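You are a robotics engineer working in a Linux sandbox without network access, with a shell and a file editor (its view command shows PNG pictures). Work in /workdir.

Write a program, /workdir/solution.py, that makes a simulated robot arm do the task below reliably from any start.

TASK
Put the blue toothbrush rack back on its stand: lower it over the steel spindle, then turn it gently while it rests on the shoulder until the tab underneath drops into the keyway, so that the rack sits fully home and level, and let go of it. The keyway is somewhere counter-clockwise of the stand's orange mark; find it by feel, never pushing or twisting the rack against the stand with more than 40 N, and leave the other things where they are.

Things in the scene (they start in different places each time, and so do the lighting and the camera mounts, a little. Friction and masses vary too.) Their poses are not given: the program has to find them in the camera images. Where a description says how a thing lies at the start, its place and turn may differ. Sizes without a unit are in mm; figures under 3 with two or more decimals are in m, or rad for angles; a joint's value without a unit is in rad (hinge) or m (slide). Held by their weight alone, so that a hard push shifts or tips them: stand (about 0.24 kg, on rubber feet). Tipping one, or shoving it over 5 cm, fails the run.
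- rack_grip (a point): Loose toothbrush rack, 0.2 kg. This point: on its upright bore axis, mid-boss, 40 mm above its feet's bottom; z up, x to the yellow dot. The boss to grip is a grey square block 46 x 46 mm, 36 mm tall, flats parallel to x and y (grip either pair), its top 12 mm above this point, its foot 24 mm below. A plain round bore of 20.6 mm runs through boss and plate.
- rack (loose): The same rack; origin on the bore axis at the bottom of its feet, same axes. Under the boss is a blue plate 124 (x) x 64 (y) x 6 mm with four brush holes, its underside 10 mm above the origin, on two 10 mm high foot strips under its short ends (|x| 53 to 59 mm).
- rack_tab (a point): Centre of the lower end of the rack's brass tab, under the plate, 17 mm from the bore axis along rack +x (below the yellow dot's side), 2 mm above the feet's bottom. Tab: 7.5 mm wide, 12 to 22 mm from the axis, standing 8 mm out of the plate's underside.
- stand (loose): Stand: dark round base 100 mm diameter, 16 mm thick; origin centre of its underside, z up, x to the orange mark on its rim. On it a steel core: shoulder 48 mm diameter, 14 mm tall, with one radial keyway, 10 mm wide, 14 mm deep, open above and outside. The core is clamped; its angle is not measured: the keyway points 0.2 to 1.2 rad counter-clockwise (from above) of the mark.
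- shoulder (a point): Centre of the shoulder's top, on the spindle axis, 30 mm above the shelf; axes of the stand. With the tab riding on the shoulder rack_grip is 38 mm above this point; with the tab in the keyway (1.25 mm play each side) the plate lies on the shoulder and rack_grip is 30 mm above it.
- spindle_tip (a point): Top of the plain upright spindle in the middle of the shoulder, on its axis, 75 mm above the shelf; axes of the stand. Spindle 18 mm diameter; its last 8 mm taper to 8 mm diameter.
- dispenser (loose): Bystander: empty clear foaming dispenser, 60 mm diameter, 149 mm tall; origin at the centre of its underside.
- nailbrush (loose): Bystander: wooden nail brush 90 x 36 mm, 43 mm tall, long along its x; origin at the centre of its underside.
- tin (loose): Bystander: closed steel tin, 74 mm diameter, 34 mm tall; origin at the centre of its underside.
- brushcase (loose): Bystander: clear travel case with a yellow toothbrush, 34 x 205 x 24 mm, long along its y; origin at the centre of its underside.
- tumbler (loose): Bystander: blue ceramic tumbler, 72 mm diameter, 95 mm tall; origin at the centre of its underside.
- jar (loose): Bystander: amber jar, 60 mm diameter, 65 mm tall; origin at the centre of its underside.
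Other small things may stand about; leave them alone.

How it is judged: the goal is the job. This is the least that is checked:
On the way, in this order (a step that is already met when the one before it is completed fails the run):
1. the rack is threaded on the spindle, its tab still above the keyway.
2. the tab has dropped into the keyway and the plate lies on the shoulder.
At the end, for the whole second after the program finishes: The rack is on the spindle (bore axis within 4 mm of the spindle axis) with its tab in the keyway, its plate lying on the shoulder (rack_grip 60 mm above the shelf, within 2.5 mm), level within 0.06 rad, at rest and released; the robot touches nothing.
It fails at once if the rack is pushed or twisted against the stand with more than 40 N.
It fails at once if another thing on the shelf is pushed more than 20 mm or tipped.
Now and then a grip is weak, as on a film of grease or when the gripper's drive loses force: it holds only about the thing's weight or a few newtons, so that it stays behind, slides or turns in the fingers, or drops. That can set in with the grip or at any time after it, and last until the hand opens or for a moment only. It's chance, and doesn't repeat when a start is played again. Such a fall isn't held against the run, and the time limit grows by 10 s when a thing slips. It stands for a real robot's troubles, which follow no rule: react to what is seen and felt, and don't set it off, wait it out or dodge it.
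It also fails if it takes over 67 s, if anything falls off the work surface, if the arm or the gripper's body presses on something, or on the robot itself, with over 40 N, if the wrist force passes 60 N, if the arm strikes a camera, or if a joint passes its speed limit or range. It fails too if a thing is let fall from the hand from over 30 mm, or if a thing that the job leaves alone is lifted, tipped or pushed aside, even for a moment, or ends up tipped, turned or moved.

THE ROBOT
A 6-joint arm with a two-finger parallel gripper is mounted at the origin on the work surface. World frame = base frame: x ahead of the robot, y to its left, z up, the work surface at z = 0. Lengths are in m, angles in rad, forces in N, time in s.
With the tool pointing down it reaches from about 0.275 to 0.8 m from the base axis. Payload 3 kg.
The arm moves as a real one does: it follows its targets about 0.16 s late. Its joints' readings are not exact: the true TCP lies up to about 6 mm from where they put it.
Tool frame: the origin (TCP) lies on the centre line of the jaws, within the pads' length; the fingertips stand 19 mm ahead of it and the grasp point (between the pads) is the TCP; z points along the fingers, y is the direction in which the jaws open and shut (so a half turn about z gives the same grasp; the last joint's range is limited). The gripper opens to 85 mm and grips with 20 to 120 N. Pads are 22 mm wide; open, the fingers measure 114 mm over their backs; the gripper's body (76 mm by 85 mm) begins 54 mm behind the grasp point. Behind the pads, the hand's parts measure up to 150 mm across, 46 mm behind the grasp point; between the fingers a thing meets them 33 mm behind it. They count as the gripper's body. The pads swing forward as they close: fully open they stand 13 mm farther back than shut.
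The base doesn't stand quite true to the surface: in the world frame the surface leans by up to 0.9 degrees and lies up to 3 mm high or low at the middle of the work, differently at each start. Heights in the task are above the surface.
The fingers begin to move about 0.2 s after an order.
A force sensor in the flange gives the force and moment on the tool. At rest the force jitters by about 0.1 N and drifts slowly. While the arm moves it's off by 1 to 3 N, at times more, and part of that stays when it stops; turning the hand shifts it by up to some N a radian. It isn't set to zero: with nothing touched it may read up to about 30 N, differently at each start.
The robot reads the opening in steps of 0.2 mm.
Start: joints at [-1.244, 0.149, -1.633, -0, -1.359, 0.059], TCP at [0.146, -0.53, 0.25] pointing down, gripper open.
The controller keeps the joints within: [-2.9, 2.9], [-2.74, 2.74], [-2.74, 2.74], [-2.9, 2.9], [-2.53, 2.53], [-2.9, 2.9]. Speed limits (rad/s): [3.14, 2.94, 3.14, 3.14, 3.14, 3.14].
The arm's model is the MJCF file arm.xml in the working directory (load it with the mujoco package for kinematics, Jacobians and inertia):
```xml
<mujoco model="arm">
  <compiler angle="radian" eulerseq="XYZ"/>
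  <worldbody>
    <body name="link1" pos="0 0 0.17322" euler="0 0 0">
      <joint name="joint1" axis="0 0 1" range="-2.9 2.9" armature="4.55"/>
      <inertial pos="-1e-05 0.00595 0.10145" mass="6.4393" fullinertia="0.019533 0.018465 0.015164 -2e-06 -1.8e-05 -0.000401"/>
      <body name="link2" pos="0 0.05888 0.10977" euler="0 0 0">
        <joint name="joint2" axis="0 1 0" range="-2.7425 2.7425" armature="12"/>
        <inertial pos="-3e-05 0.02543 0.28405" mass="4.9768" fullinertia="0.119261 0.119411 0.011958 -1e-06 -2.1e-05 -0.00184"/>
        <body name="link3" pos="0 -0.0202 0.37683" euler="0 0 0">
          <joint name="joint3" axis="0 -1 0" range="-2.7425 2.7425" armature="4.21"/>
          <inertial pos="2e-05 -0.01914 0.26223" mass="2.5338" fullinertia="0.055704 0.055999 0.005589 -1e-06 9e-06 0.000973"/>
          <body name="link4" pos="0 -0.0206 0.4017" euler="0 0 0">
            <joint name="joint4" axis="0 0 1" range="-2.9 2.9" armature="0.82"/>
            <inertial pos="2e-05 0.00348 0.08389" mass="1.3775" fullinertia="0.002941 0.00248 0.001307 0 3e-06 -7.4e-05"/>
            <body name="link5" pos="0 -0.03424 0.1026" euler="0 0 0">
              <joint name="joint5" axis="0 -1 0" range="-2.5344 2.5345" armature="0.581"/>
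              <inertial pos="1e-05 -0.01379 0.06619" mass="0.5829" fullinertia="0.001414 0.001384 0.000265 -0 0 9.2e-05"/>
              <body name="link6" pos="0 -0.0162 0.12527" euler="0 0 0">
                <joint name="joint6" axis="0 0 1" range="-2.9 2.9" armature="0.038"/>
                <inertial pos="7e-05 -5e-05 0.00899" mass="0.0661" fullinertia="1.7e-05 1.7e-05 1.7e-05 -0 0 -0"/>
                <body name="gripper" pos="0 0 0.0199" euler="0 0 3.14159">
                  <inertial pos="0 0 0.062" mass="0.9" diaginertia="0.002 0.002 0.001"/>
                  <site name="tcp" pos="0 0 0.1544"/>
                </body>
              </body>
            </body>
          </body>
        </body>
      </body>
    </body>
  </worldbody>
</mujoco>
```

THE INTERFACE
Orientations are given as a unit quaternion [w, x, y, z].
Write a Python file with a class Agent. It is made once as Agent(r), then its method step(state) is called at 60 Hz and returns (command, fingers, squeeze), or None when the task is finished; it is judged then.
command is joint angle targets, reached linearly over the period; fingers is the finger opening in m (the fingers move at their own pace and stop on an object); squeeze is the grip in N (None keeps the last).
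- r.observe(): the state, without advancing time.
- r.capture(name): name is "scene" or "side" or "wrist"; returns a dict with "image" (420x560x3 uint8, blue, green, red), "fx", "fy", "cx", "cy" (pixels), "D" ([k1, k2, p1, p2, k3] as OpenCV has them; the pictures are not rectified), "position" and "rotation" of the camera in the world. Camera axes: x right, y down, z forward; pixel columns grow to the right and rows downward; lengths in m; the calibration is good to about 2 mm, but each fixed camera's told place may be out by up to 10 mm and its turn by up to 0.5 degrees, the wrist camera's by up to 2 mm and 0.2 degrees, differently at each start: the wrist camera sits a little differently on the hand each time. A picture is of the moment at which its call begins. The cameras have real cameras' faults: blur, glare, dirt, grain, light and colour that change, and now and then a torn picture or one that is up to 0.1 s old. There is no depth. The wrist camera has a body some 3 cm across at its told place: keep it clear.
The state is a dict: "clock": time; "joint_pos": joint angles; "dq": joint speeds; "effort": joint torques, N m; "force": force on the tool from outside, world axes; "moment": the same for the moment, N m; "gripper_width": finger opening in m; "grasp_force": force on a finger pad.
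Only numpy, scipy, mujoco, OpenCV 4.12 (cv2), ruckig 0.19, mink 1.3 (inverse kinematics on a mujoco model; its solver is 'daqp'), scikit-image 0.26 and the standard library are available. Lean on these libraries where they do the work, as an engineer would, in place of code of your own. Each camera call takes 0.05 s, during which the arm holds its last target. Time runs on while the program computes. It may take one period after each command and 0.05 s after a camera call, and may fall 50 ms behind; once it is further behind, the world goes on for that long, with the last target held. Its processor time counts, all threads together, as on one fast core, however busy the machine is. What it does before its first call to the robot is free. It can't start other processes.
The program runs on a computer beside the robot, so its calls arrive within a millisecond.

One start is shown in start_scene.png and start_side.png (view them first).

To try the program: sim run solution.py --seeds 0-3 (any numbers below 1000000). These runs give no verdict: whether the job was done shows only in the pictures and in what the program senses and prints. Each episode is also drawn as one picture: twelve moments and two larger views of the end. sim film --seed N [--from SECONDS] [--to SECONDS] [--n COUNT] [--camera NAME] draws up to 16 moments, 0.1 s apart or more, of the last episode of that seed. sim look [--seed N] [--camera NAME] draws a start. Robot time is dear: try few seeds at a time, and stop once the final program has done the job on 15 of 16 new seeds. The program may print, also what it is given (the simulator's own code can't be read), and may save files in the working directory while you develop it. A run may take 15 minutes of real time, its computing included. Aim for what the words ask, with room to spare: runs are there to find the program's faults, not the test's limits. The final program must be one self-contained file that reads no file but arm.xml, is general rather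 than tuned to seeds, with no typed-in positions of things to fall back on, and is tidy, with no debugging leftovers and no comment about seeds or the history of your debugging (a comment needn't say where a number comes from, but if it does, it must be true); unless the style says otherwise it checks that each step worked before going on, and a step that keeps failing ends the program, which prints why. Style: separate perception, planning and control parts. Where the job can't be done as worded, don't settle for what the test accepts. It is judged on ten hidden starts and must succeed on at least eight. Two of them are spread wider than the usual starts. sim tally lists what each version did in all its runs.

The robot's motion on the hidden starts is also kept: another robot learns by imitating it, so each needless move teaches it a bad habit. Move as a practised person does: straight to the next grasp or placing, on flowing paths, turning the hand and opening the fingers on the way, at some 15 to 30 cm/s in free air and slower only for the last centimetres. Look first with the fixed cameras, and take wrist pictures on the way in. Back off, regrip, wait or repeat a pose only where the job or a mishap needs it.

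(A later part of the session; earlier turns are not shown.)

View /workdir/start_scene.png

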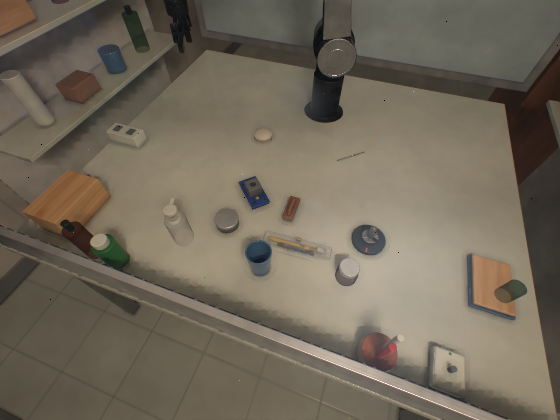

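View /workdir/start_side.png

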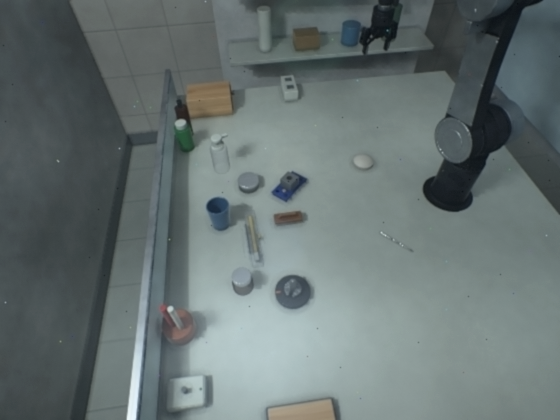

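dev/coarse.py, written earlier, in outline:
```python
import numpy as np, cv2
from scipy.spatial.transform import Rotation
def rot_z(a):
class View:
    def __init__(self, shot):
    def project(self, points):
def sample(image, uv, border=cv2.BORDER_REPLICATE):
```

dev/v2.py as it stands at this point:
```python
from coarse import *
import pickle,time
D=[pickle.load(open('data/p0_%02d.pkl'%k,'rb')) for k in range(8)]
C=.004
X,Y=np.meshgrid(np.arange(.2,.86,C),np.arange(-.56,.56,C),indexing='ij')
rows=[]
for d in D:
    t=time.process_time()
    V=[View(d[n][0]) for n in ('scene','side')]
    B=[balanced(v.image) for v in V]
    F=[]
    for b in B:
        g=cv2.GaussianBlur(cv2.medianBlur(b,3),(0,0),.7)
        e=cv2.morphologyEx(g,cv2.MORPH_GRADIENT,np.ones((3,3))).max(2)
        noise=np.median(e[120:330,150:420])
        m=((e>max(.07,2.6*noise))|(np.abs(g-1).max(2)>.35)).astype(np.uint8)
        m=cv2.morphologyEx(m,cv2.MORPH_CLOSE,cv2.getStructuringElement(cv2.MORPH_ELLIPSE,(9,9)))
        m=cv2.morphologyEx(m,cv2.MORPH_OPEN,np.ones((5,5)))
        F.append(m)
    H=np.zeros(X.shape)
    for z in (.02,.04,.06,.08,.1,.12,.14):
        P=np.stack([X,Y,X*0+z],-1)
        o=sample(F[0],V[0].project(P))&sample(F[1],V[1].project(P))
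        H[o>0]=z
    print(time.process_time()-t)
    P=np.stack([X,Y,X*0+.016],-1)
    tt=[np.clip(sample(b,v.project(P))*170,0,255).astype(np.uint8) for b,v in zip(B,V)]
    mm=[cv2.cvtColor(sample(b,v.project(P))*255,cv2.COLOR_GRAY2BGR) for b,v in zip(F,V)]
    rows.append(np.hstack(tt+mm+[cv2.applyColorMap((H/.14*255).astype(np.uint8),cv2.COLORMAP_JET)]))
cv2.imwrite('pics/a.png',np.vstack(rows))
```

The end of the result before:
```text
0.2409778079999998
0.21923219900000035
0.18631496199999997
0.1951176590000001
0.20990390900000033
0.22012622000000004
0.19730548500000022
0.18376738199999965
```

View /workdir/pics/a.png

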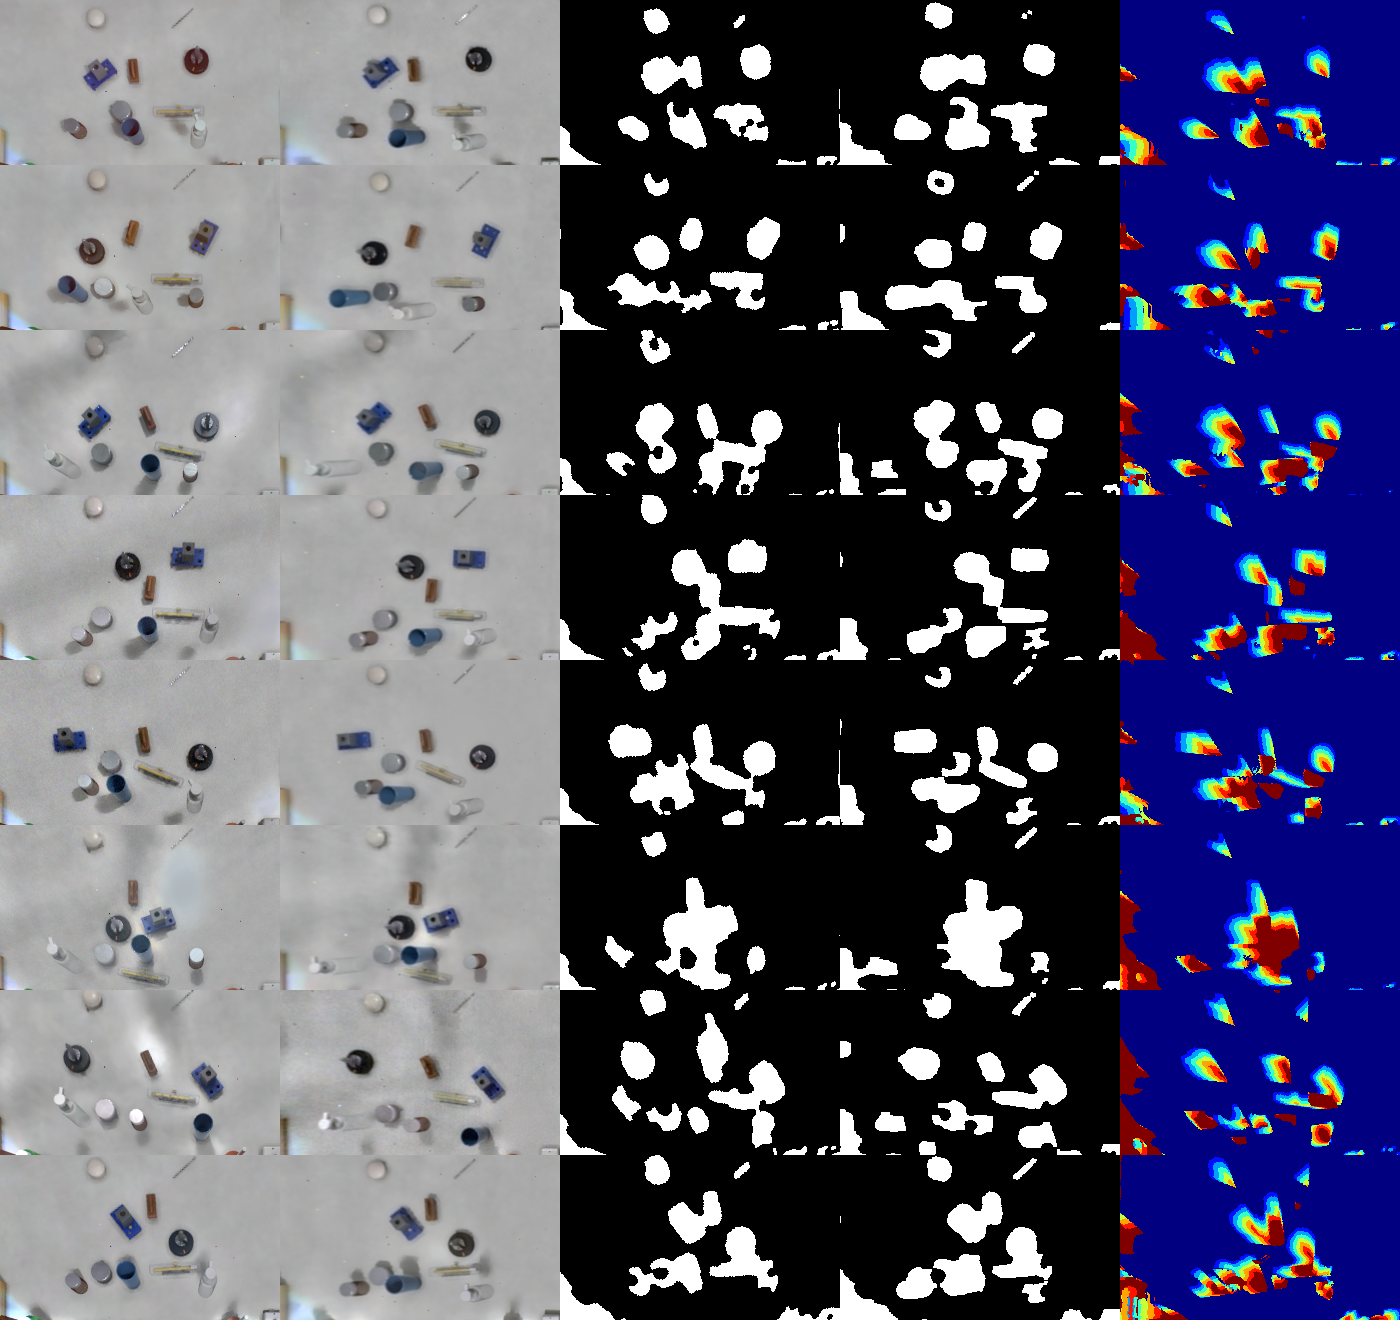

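```bash
cd /workdir; cat >> dev/coarse.py <<'E'
CELL=0.003
GX,GY=np.meshgrid(np.arange(.2,.86,CELL),np.arange(-.57,.57,CELL),indexing='ij')
def kernel_grid(r):
    a=np.arange(-round(r/CELL),round(r/CELL)+1)*CELL
    return np.meshgrid(a,a,indexing='ij')
def contrast(inside,outside):
    return (inside/inside.sum()-outside/outside.sum()).astype(np.float32)
def blueness(c):
    b,g,r=c[...,0],c[...,1],c[...,2]
    return np.clip((b-1.25*g+0.25*np.minimum(r,g)) /(b+g+0.15),0,.3)/.3
def find_rack(tops):
    kx,ky=kernel_grid(.085)
    blue=[blueness(t) for t in tops]
    both=sum(blue)/len(blue)
    blob=cv2.GaussianBlur(both,(0,0),.03/CELL)
    res=[]
    pad=cv2.copyMakeBorder(both,40,40,40,40,cv2.BORDER_CONSTANT)
    for _ in range(3):
        i,j=np.unravel_index(blob.argmax(),blob.shape)
        cv2.circle(blob,(int(j),int(i)),int(.07/CELL),0,-1)
        win=pad[i:i+81,j:j+81];best=(-1,)
        for yaw in np.arange(0,np.pi,np.pi/36):
            u=np.abs(kx*np.cos(yaw)+ky*np.sin(yaw));v=np.abs(-kx*np.sin(yaw)+ky*np.cos(yaw))
            k=contrast((u<.062)&(v<.032)&(u>.026),(u<.076)&(v<.046)&((u>.064)|(v>.034))|((u<.016)&(v<.016)))
            s=cv2.matchTemplate(win,k,cv2.TM_CCORR)
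            a,b=np.unravel_index(s.argmax(),s.shape)
            if s[a,b]>best[0]: best=(s[a,b],GX[i,j]+(a-s.shape[0]//2)*CELL,GY[i,j]+(b-s.shape[1]//2)*CELL,yaw)
        res.append(best)
    return sorted(res,reverse=True)
def find_stand(tops,rack):
    kx,ky=kernel_grid(.07);r=np.hypot(kx,ky);a=np.arctan2(ky,kx)
    S=[]
    for t in tops:
        dark=np.clip(1-t.max(2),0,.6)/.6
        sect=[]
        for c in np.arange(8)*np.pi/4:
            w=np.cos(a-c)>np.cos(np.pi/8)
            sect.append(cv2.filter2D(dark,-1,contrast(w&(r>.032)&(r<.047),w&(r>.056)&(r<.068))))
        sect=np.sort(sect,0)
        s=sect[:6].mean(0)
        S.append(s)
    s=sum(cv2.dilate(x,np.ones((3,3))) for x in S)/len(S)
    s=cv2.GaussianBlur(s,(0,0),1)
    s[np.hypot(GX-rack[1],GY-rack[2])<.07]=0
    res=[]
    for _ in range(2):
        i,j=np.unravel_index(s.argmax(),s.shape)
        res.append((s[i,j],GX[i,j],GY[i,j]));cv2.circle(s,(int(j),int(i)),int(.06/CELL),0,-1)
    return res
E
cat > dev/v3.py <<'E'
from coarse import *
import pickle,time
np.set_printoptions(precision=3,suppress=True)
D=[pickle.load(open('data/p0_%02d.pkl'%k,'rb')) for k in range(8)]
for d in D:
    t=time.process_time()
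    V=[View(d[n][0]) for n in ('scene','side')]
    B=[balanced(v.image) for v in V]
    P=np.stack([GX,GY,GX*0+.016],-1)
    T=[sample(b,v.project(P)) for b,v in zip(B,V)]
    t1=time.process_time()
    r=find_rack(T);t2=time.process_time();s=find_stand(T,r[0])
    print(np.array(r[0]),r[1][0].round(2),np.array(s).ravel(),np.array([t1-t,t2-t1,time.process_time()-t2]))
E
OMP_NUM_THREADS=1 python dev/v3.py
```

```text
[ 0.601  0.494 -0.159  2.269] 0.6 [ 0.805  0.44   0.228  0.303  0.713 -0.273] [0.12  0.127 0.204]
[0.325 0.497 0.261 2.531] 0.32 [ 0.79   0.548 -0.189  0.27   0.698 -0.144] [0.066 0.126 0.186]
[ 0.556  0.563 -0.183  2.356] 0.56 [ 0.58   0.578  0.264  0.472  0.695 -0.153] [0.049 0.113 0.139]
[0.508 0.449 0.189 1.571] 0.51 [ 0.738  0.485 -0.045  0.232  0.698 -0.147] [0.051 0.111 0.149]
[ 0.464  0.524 -0.285  1.658] 0.43 [ 0.821  0.59   0.243  0.278  0.608 -0.114] [0.04  0.114 0.167]
[0.363 0.584 0.075 1.92 ] 0.36 [ 0.697  0.611 -0.084  0.189  0.473 -0.012] [0.07  0.105 0.163]
[0.514 0.56  0.264 0.698] 0.51 [ 0.608  0.482 -0.249  0.224  0.695 -0.126] [0.056 0.106 0.165]
[ 0.45   0.467 -0.06   0.698] 0.45 [ 0.86   0.551  0.162  0.267  0.713 -0.261] [0.045 0.115 0.176]
```

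```bash
cd /workdir; cat > dev/p1_tail.py <<'E'
import mujoco, mink, pickle, os
from ruckig import Ruckig, InputParameter, OutputParameter, Synchronization
DT=1/60
DOWN=np.diag([1.,-1,-1])
class Agent:
    def __init__(s,r):
        s.m=mujoco.MjModel.from_xml_path('arm.xml');s.cfg=mink.Configuration(s.m);s.d=mujoco.MjData(s.m)
        s.task=mink.FrameTask('tcp','site',1.0,0.5)
        s.r=r;s.g=s.run();s.log=[];s.pics=[];s.f=.085
    def fk(s,q):
        s.d.qpos[:]=q;mujoco.mj_kinematics(s.m,s.d);return s.d.site_xpos[0].copy(),s.d.site_xmat[0].reshape(3,3).copy()
    def ik(s,p):
        s.task.set_target(mink.SE3.from_rotation_and_translation(mink.SO3.from_matrix(rot_z(p[3])@DOWN),np.array(p[:3])))
        for _ in range(2): s.cfg.integrate_inplace(mink.solve_ik(s.cfg,[s.task],1.0,'daqp',1e-8),1.0)
        return s.cfg.q.copy()
    def step(s,st):
        s.st=st
        c=next(s.g,None)
        if c is None:
            pickle.dump((s.log,s.pics,s.info),open('data/p1_%d.pkl'%(abs(s.info[0][1]*1e3)+abs(s.info[0][2]*1e6)),'wb'));return None
        s.log.append((st,c,s.p.copy()))
        return c,s.f,40
    def go(s,t,v=.3,every=.25,hold=0):
        o=Ruckig(4,DT);i=InputParameter(4);out=OutputParameter(4)
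        i.current_position=list(s.p);i.target_position=list(t);i.max_velocity=[v,v,v,1.5];i.max_acceleration=[.8,.8,.8,4];i.max_jerk=[5,5,5,25];i.synchronization=Synchronization.Phase
        last=s.st['clock']
        while True:
            if every and s.st['clock']-last>every:
                st=s.r.observe();s.pics.append((s.r.capture('wrist'),st));last=s.st['clock']
                for _ in range(3): o.update(i,out);out.pass_to_input(i)
            res=o.update(i,out);out.pass_to_input(i);s.p=np.array(out.new_position)
            yield s.ik(s.p)
            if int(res)==1:
                hold-=DT
                if hold<=0: break
    def run(s):
        q=s.st['joint_pos'];s.cfg.update(q);p,R=s.fk(q);s.p=np.r_[p,np.arctan2(R[1,0],R[0,0])]
        shots=[s.r.capture(n) for n in ('scene','side')]
        V=[View(x) for x in shots];P=np.stack([GX,GY,GX*0+.016],-1)
        T=[sample(balanced(v.image),v.project(P)) for v in V]
        r=find_rack(T)[0];st=find_stand(T,r)[0];s.info=(r,st,shots)
        print(r,st,s.r.observe()['clock'])
        yaw=(r[3]+np.pi/2+2.3)%np.pi-2.3
        yield from s.go([r[1],r[2],.18,yaw])
        yield from s.go([r[1],r[2],.08,yaw],.15,hold=.3)
        yield from s.go([r[1],r[2],.042,yaw],.1,hold=.3)
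        s.f=0.0
        yield from s.go(s.p,hold=1.2,every=.6)
        yield from s.go([r[1],r[2],.2,yaw],.25)
        yaw=-1.57 if yaw<-.6 else 0.
        yield from s.go([st[1],st[2],.2,yaw],.3)
        yield from s.go([st[1],st[2],.128,yaw],.1,hold=1.)
E
cat dev/coarse.py dev/p1_tail.py > dev/probe1.py; sim run dev/probe1.py --seeds 0-3; ls data pics
```

```text
seed 0: ran (12.82 s, 0.06 s of it while the program computed)
  peaks (forces smoothed over 0.04 s; joint_speed as a share of its limit): {'wrist_N': 21.83, 'joint_speed': 0.32}
  printed:
    (np.float32(0.5072877), np.float64(0.44900000000000023), np.float64(0.18900000000000075), np.float64(1.5707963267948966)) (np.float32(0.73768187), np.float64(0.48500000000000026), np.float64(-0.044999999999999485)) 0.1583
seed 1: ran (12.48 s)
  peaks (forces smoothed over 0.04 s; joint_speed as a share of its limit): {'wrist_N': 17.28, 'joint_speed': 0.35}
  printed:
    (np.float32(0.55994993), np.float64(0.5630000000000004), np.float64(-0.18299999999999958), np.float64(2.356194490192345)) (np.float32(0.5846395), np.float64(0.5780000000000003), np.float64(0.2640000000000008)) 0.1
seed 2: ran (13.8 s, 0.05 s of it while the program computed)
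  peaks (forces smoothed over 0.04 s; joint_speed as a share of its limit): {'wrist_N': 20.38, 'joint_speed': 0.42}
  printed:
    (np.float32(0.32432958), np.float64(0.4970000000000002), np.float64(0.2610000000000008), np.float64(2.5307274153917776)) (np.float32(0.7898182), np.float64(0.5480000000000003), np.float64(-0.1889999999999996)) 0.15
seed 3: ran (12.23 s)
  peaks (forces smoothed over 0.04 s; joint_speed as a share of its limit): {'wrist_N': 22.34, 'joint_speed': 0.39}
  printed:
    (np.float32(0.60049397), np.float64(0.49400000000000027), np.float64(-0.15899999999999956), np.float64(2.2689280275926285)) (np.float32(0.8044116), np.float64(0.4400000000000002), np.float64(0.22800000000000076)) 0.1
seed 0 drawn, picture: /workdir/pics/film_12_0.png
seed 1 drawn, picture: /workdir/pics/film_12_1.png
seed 2 drawn, picture: /workdir/pics/film_12_2.png
seed 3 drawn, picture: /workdir/pics/film_12_3.png
4 run
data:
p0_00.pkl
p0_01.pkl
p0_02.pkl
p0_03.pkl
p0_04.pkl
p0_05.pkl
p0_06.pkl
p0_07.pkl
p1_159493.pkl
p1_183562.pkl
p1_189449.pkl
p1_261497.pkl

pics:
a.png
film_12_0.png
film_12_1.png
film_12_2.png
film_12_3.png
m_scene.png
m_side.png
t_scene.png
t_side.png
```

```bash
cd /workdir; cat > dev/v4.py <<'E'
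import pickle,glob,cv2,numpy as np
rows=[]
for f in sorted(glob.glob('data/p1_*')):
    log,pics,info=pickle.load(open(f,'rb'));print(f,len(pics),[round(s['clock'],1) for p,s in pics])
    n=len(pics)
    idx=[np.argmin([abs(s['clock']-(pics[-1][1]['clock']-t)) for p,s in pics]) for t in (0,)]
    ims=[cv2.resize(p['image'],None,fx=.5,fy=.5,interpolation=cv2.INTER_AREA) for p,s in pics][:42]
    ims+=[ims[0]*0]*(42-len(ims))
    cv2.imwrite('pics/w_%s.png'%f[8:14],np.vstack([np.hstack(ims[i:i+7]) for i in range(0,42,7)]))
E
python dev/v4.py; python -c "import matplotlib"
```

View /workdir/pics/w_159493.png

View /workdir/pics/film_12_0.png

```text
data/p1_159493.pkl 35 [0.3, 0.5, 0.8, 1.0, 1.3, 1.6, 1.8, 2.2, 2.5, 2.8, 3.0, 3.3, 3.7, 3.9, 4.2, 5.0, 5.6, 6.0, 6.2, 6.5, 6.8, 7.1, 7.4, 7.7, 7.9, 8.2, 8.4, 8.9, 9.2, 9.5, 9.8, 10.0, 10.3, 10.6, 10.8]
data/p1_183562.pkl 36 [0.3, 0.5, 0.8, 1.0, 1.3, 1.6, 1.8, 2.3, 2.6, 2.8, 3.1, 3.4, 3.7, 4.0, 4.2, 5.1, 5.7, 6.0, 6.3, 6.6, 6.8, 7.2, 7.4, 7.7, 8.0, 8.2, 8.5, 8.8, 9.2, 9.5, 9.7, 10.0, 10.3, 10.5, 10.8, 11.1]
data/p1_189449.pkl 37 [0.3, 0.5, 0.8, 1.0, 1.3, 1.6, 1.8, 2.1, 2.4, 2.6, 2.9, 3.4, 3.6, 3.9, 4.2, 4.4, 4.8, 5.0, 5.3, 6.1, 6.8, 7.1, 7.4, 7.6, 7.9, 8.2, 8.5, 8.8, 9.0, 9.5, 9.8, 10.1, 10.3, 10.6, 10.9, 11.1, 11.4]
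data/p1_261497.pkl 41 [0.3, 0.5, 0.8, 1.0, 1.3, 1.6, 1.8, 2.1, 2.4, 2.6, 2.9, 3.2, 3.6, 3.9, 4.1, 4.4, 4.7, 5.0, 5.3, 5.5, 6.4, 7.0, 7.3, 7.6, 7.9, 8.1, 8.5, 8.7, 9.0, 9.3, 9.5, 9.8, 10.1, 10.5, 10.8, 11.1, 11.3, 11.6, 11.8, 12.1, 12.4]
Traceback (most recent call last):
  File "<string>", line 1, in <module>
    import matplotlib
ModuleNotFoundError: No module named 'matplotlib'
```

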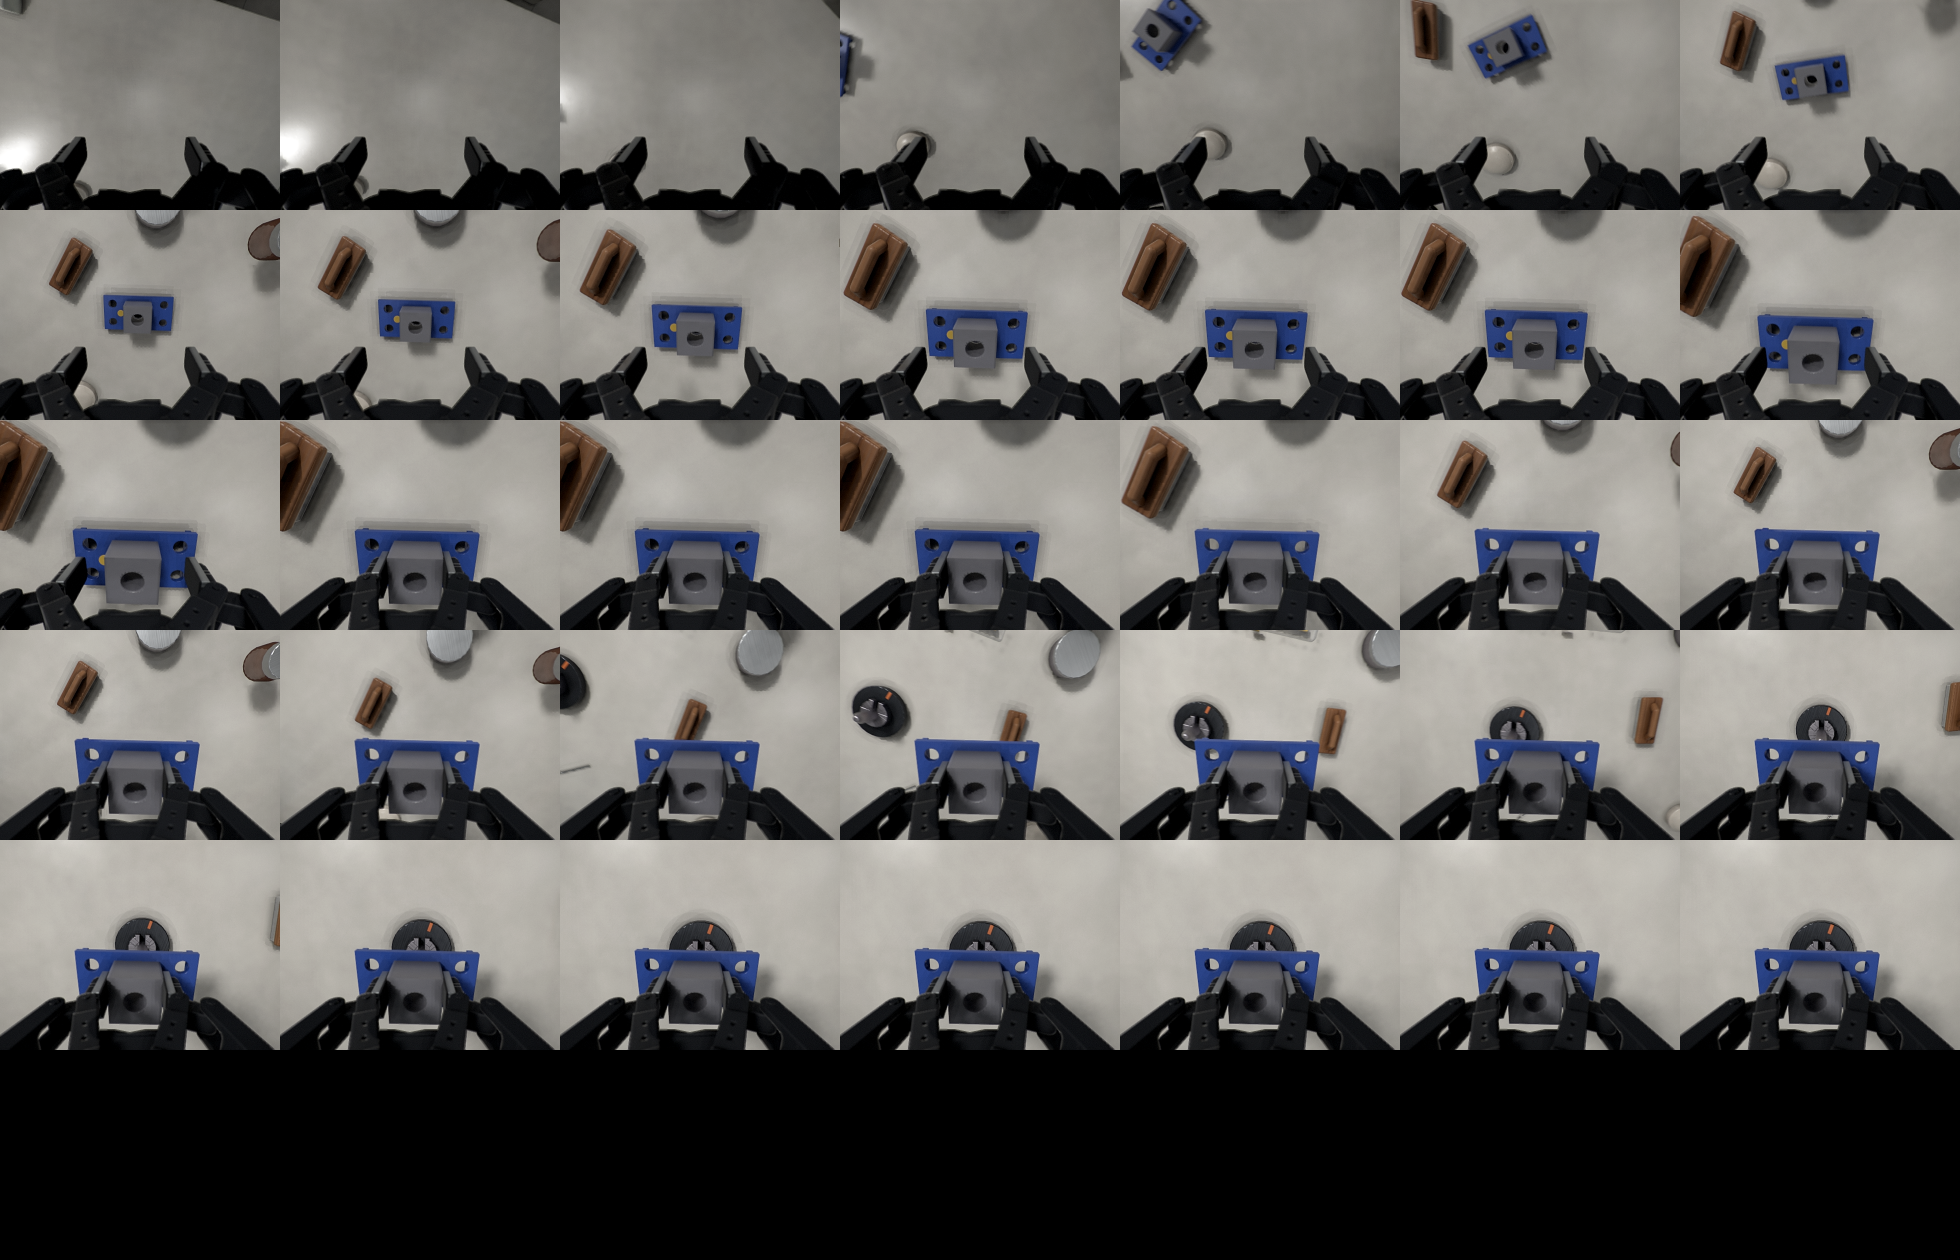

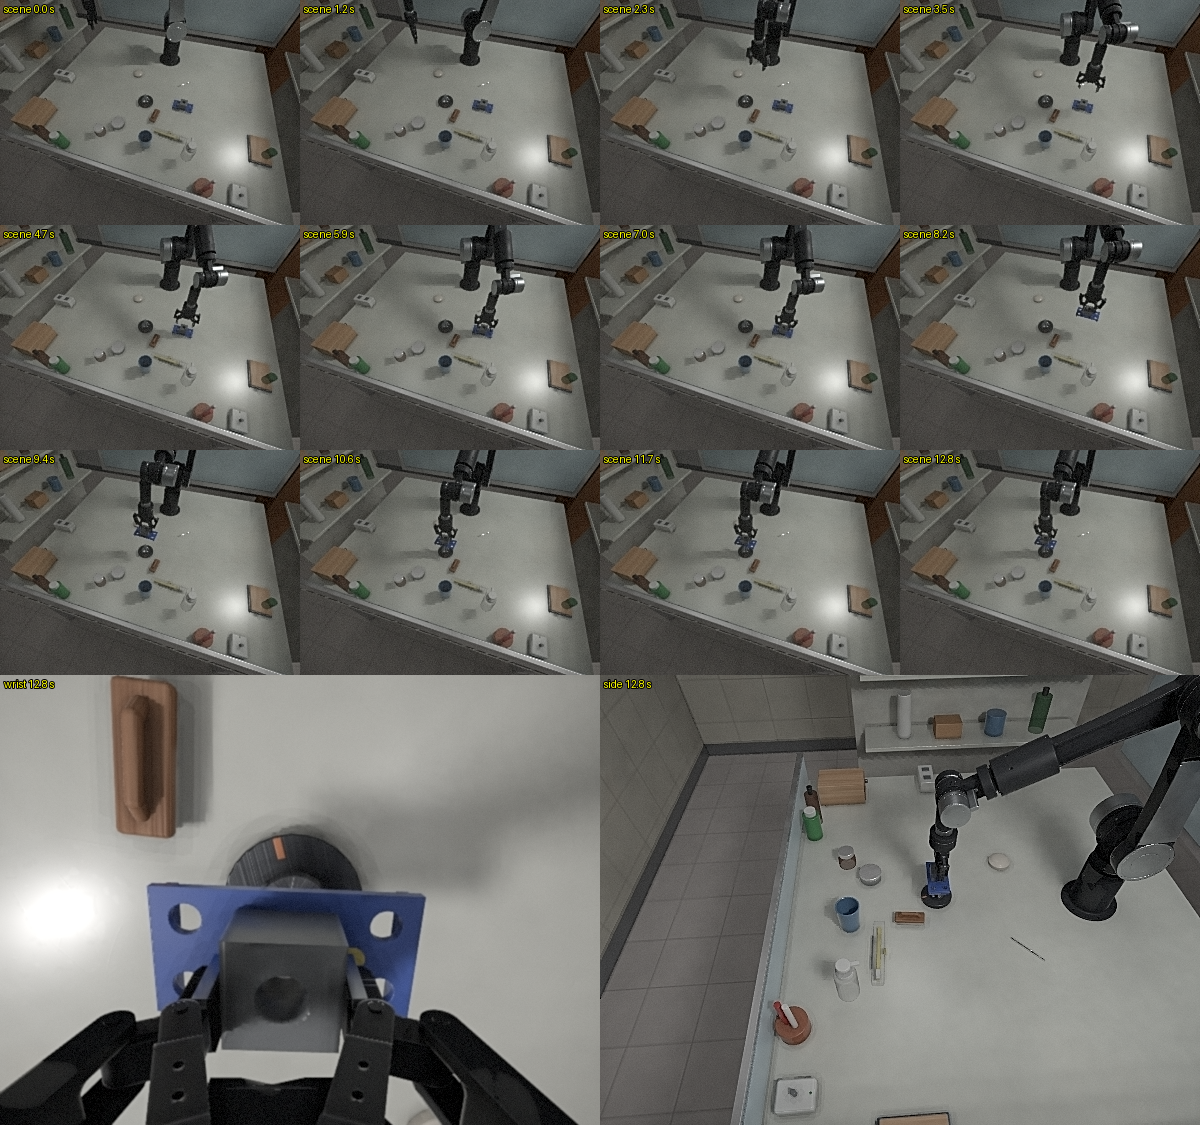

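```bash
cd /workdir; cat > dev/plot.py <<'E'
import cv2,numpy as np
def plot(name,t,panels,W=1500,H=190):
    out=[]
    cols=[(0,0,220),(0,150,0),(220,0,0),(0,140,200),(150,0,150),(0,0,0)]
    for title,Y in panels:
        Y=np.asarray(Y,float).reshape(len(t),-1);im=np.full((H,W,3),255,np.uint8)
        lo,hi=np.nanmin(Y),np.nanmax(Y);hi+=1e-9
        X=70+(t-t[0])/(t[-1]-t[0])*(W-80)
        for v in np.linspace(lo,hi,5):
            y=int(H-15-(v-lo)/(hi-lo)*(H-30));cv2.line(im,(70,y),(W,y),(225,)*3);cv2.putText(im,'%.4g'%v,(0,y+4),0,.4,(0,0,0))
        for s in np.arange(np.ceil(t[0]),t[-1]):
            x=int(np.interp(s,t,X));cv2.line(im,(x,0),(x,H),(225,)*3);cv2.putText(im,'%d'%s,(x,H-2),0,.4,(0,0,0))
        for k in range(Y.shape[1]):
            cv2.polylines(im,[np.c_[X,H-15-(Y[:,k]-lo)/(hi-lo)*(H-30)].astype(np.int32)],False,cols[k],1,cv2.LINE_AA)
        cv2.putText(im,title,(80,14),0,.5,(0,0,0));out.append(im)
    cv2.imwrite(name,np.vstack(out))
E
cat > dev/v5.py <<'E'
import pickle,glob,cv2,numpy as np,mujoco
from plot import plot
m=mujoco.MjModel.from_xml_path('arm.xml');d=mujoco.MjData(m)
def fk(q):
    d.qpos[:]=q;mujoco.mj_kinematics(m,d);return d.site_xpos[0].copy()
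F=sorted(glob.glob('data/p1_*'))
log,pics,info=pickle.load(open(F[0],'rb'))
t=np.array([l[0]['clock'] for l in log]);P=np.array([fk(l[0]['joint_pos']) for l in log]);C=np.array([l[2][:3] for l in log])
g=lambda k:np.array([l[0][k] for l in log])
plot('pics/a.png',t,[('p',np.c_[P,C]),('err',P-C),('vel',np.gradient(P,t,axis=0)),('F',g('force')-g('force')[0]),('M',g('moment')-g('moment')[0]),('w',g('gripper_width')),('gf',g('grasp_force'))])
print((P-C)[-5:],g('gripper_width')[-1])
ims=[]
for f in F:
    log,pics,info=pickle.load(open(f,'rb'))
    z=[fk(s['joint_pos'])[2] for p,s in pics];i=int(np.argmin(np.abs(np.array(z[:15])-.08)))
    ims.append(np.hstack([cv2.resize(pics[k][0]['image'][100:400,120:440],None,fx=1.7,fy=1.7,interpolation=cv2.INTER_CUBIC) for k in (i,-10,-1)]))
cv2.imwrite('pics/b.png',np.vstack(ims))
E
python dev/v5.py
```

View /workdir/pics/a.png

View /workdir/pics/b.png

```text
[[-0.00057331  0.00029304 -0.00029744]
 [-0.00057363  0.00026997 -0.00028654]
 [-0.00056203  0.00030001 -0.00026596]
 [-0.0005791   0.00028653 -0.00029651]
 [-0.00055599  0.00029453 -0.00026612]] 0.045202
```

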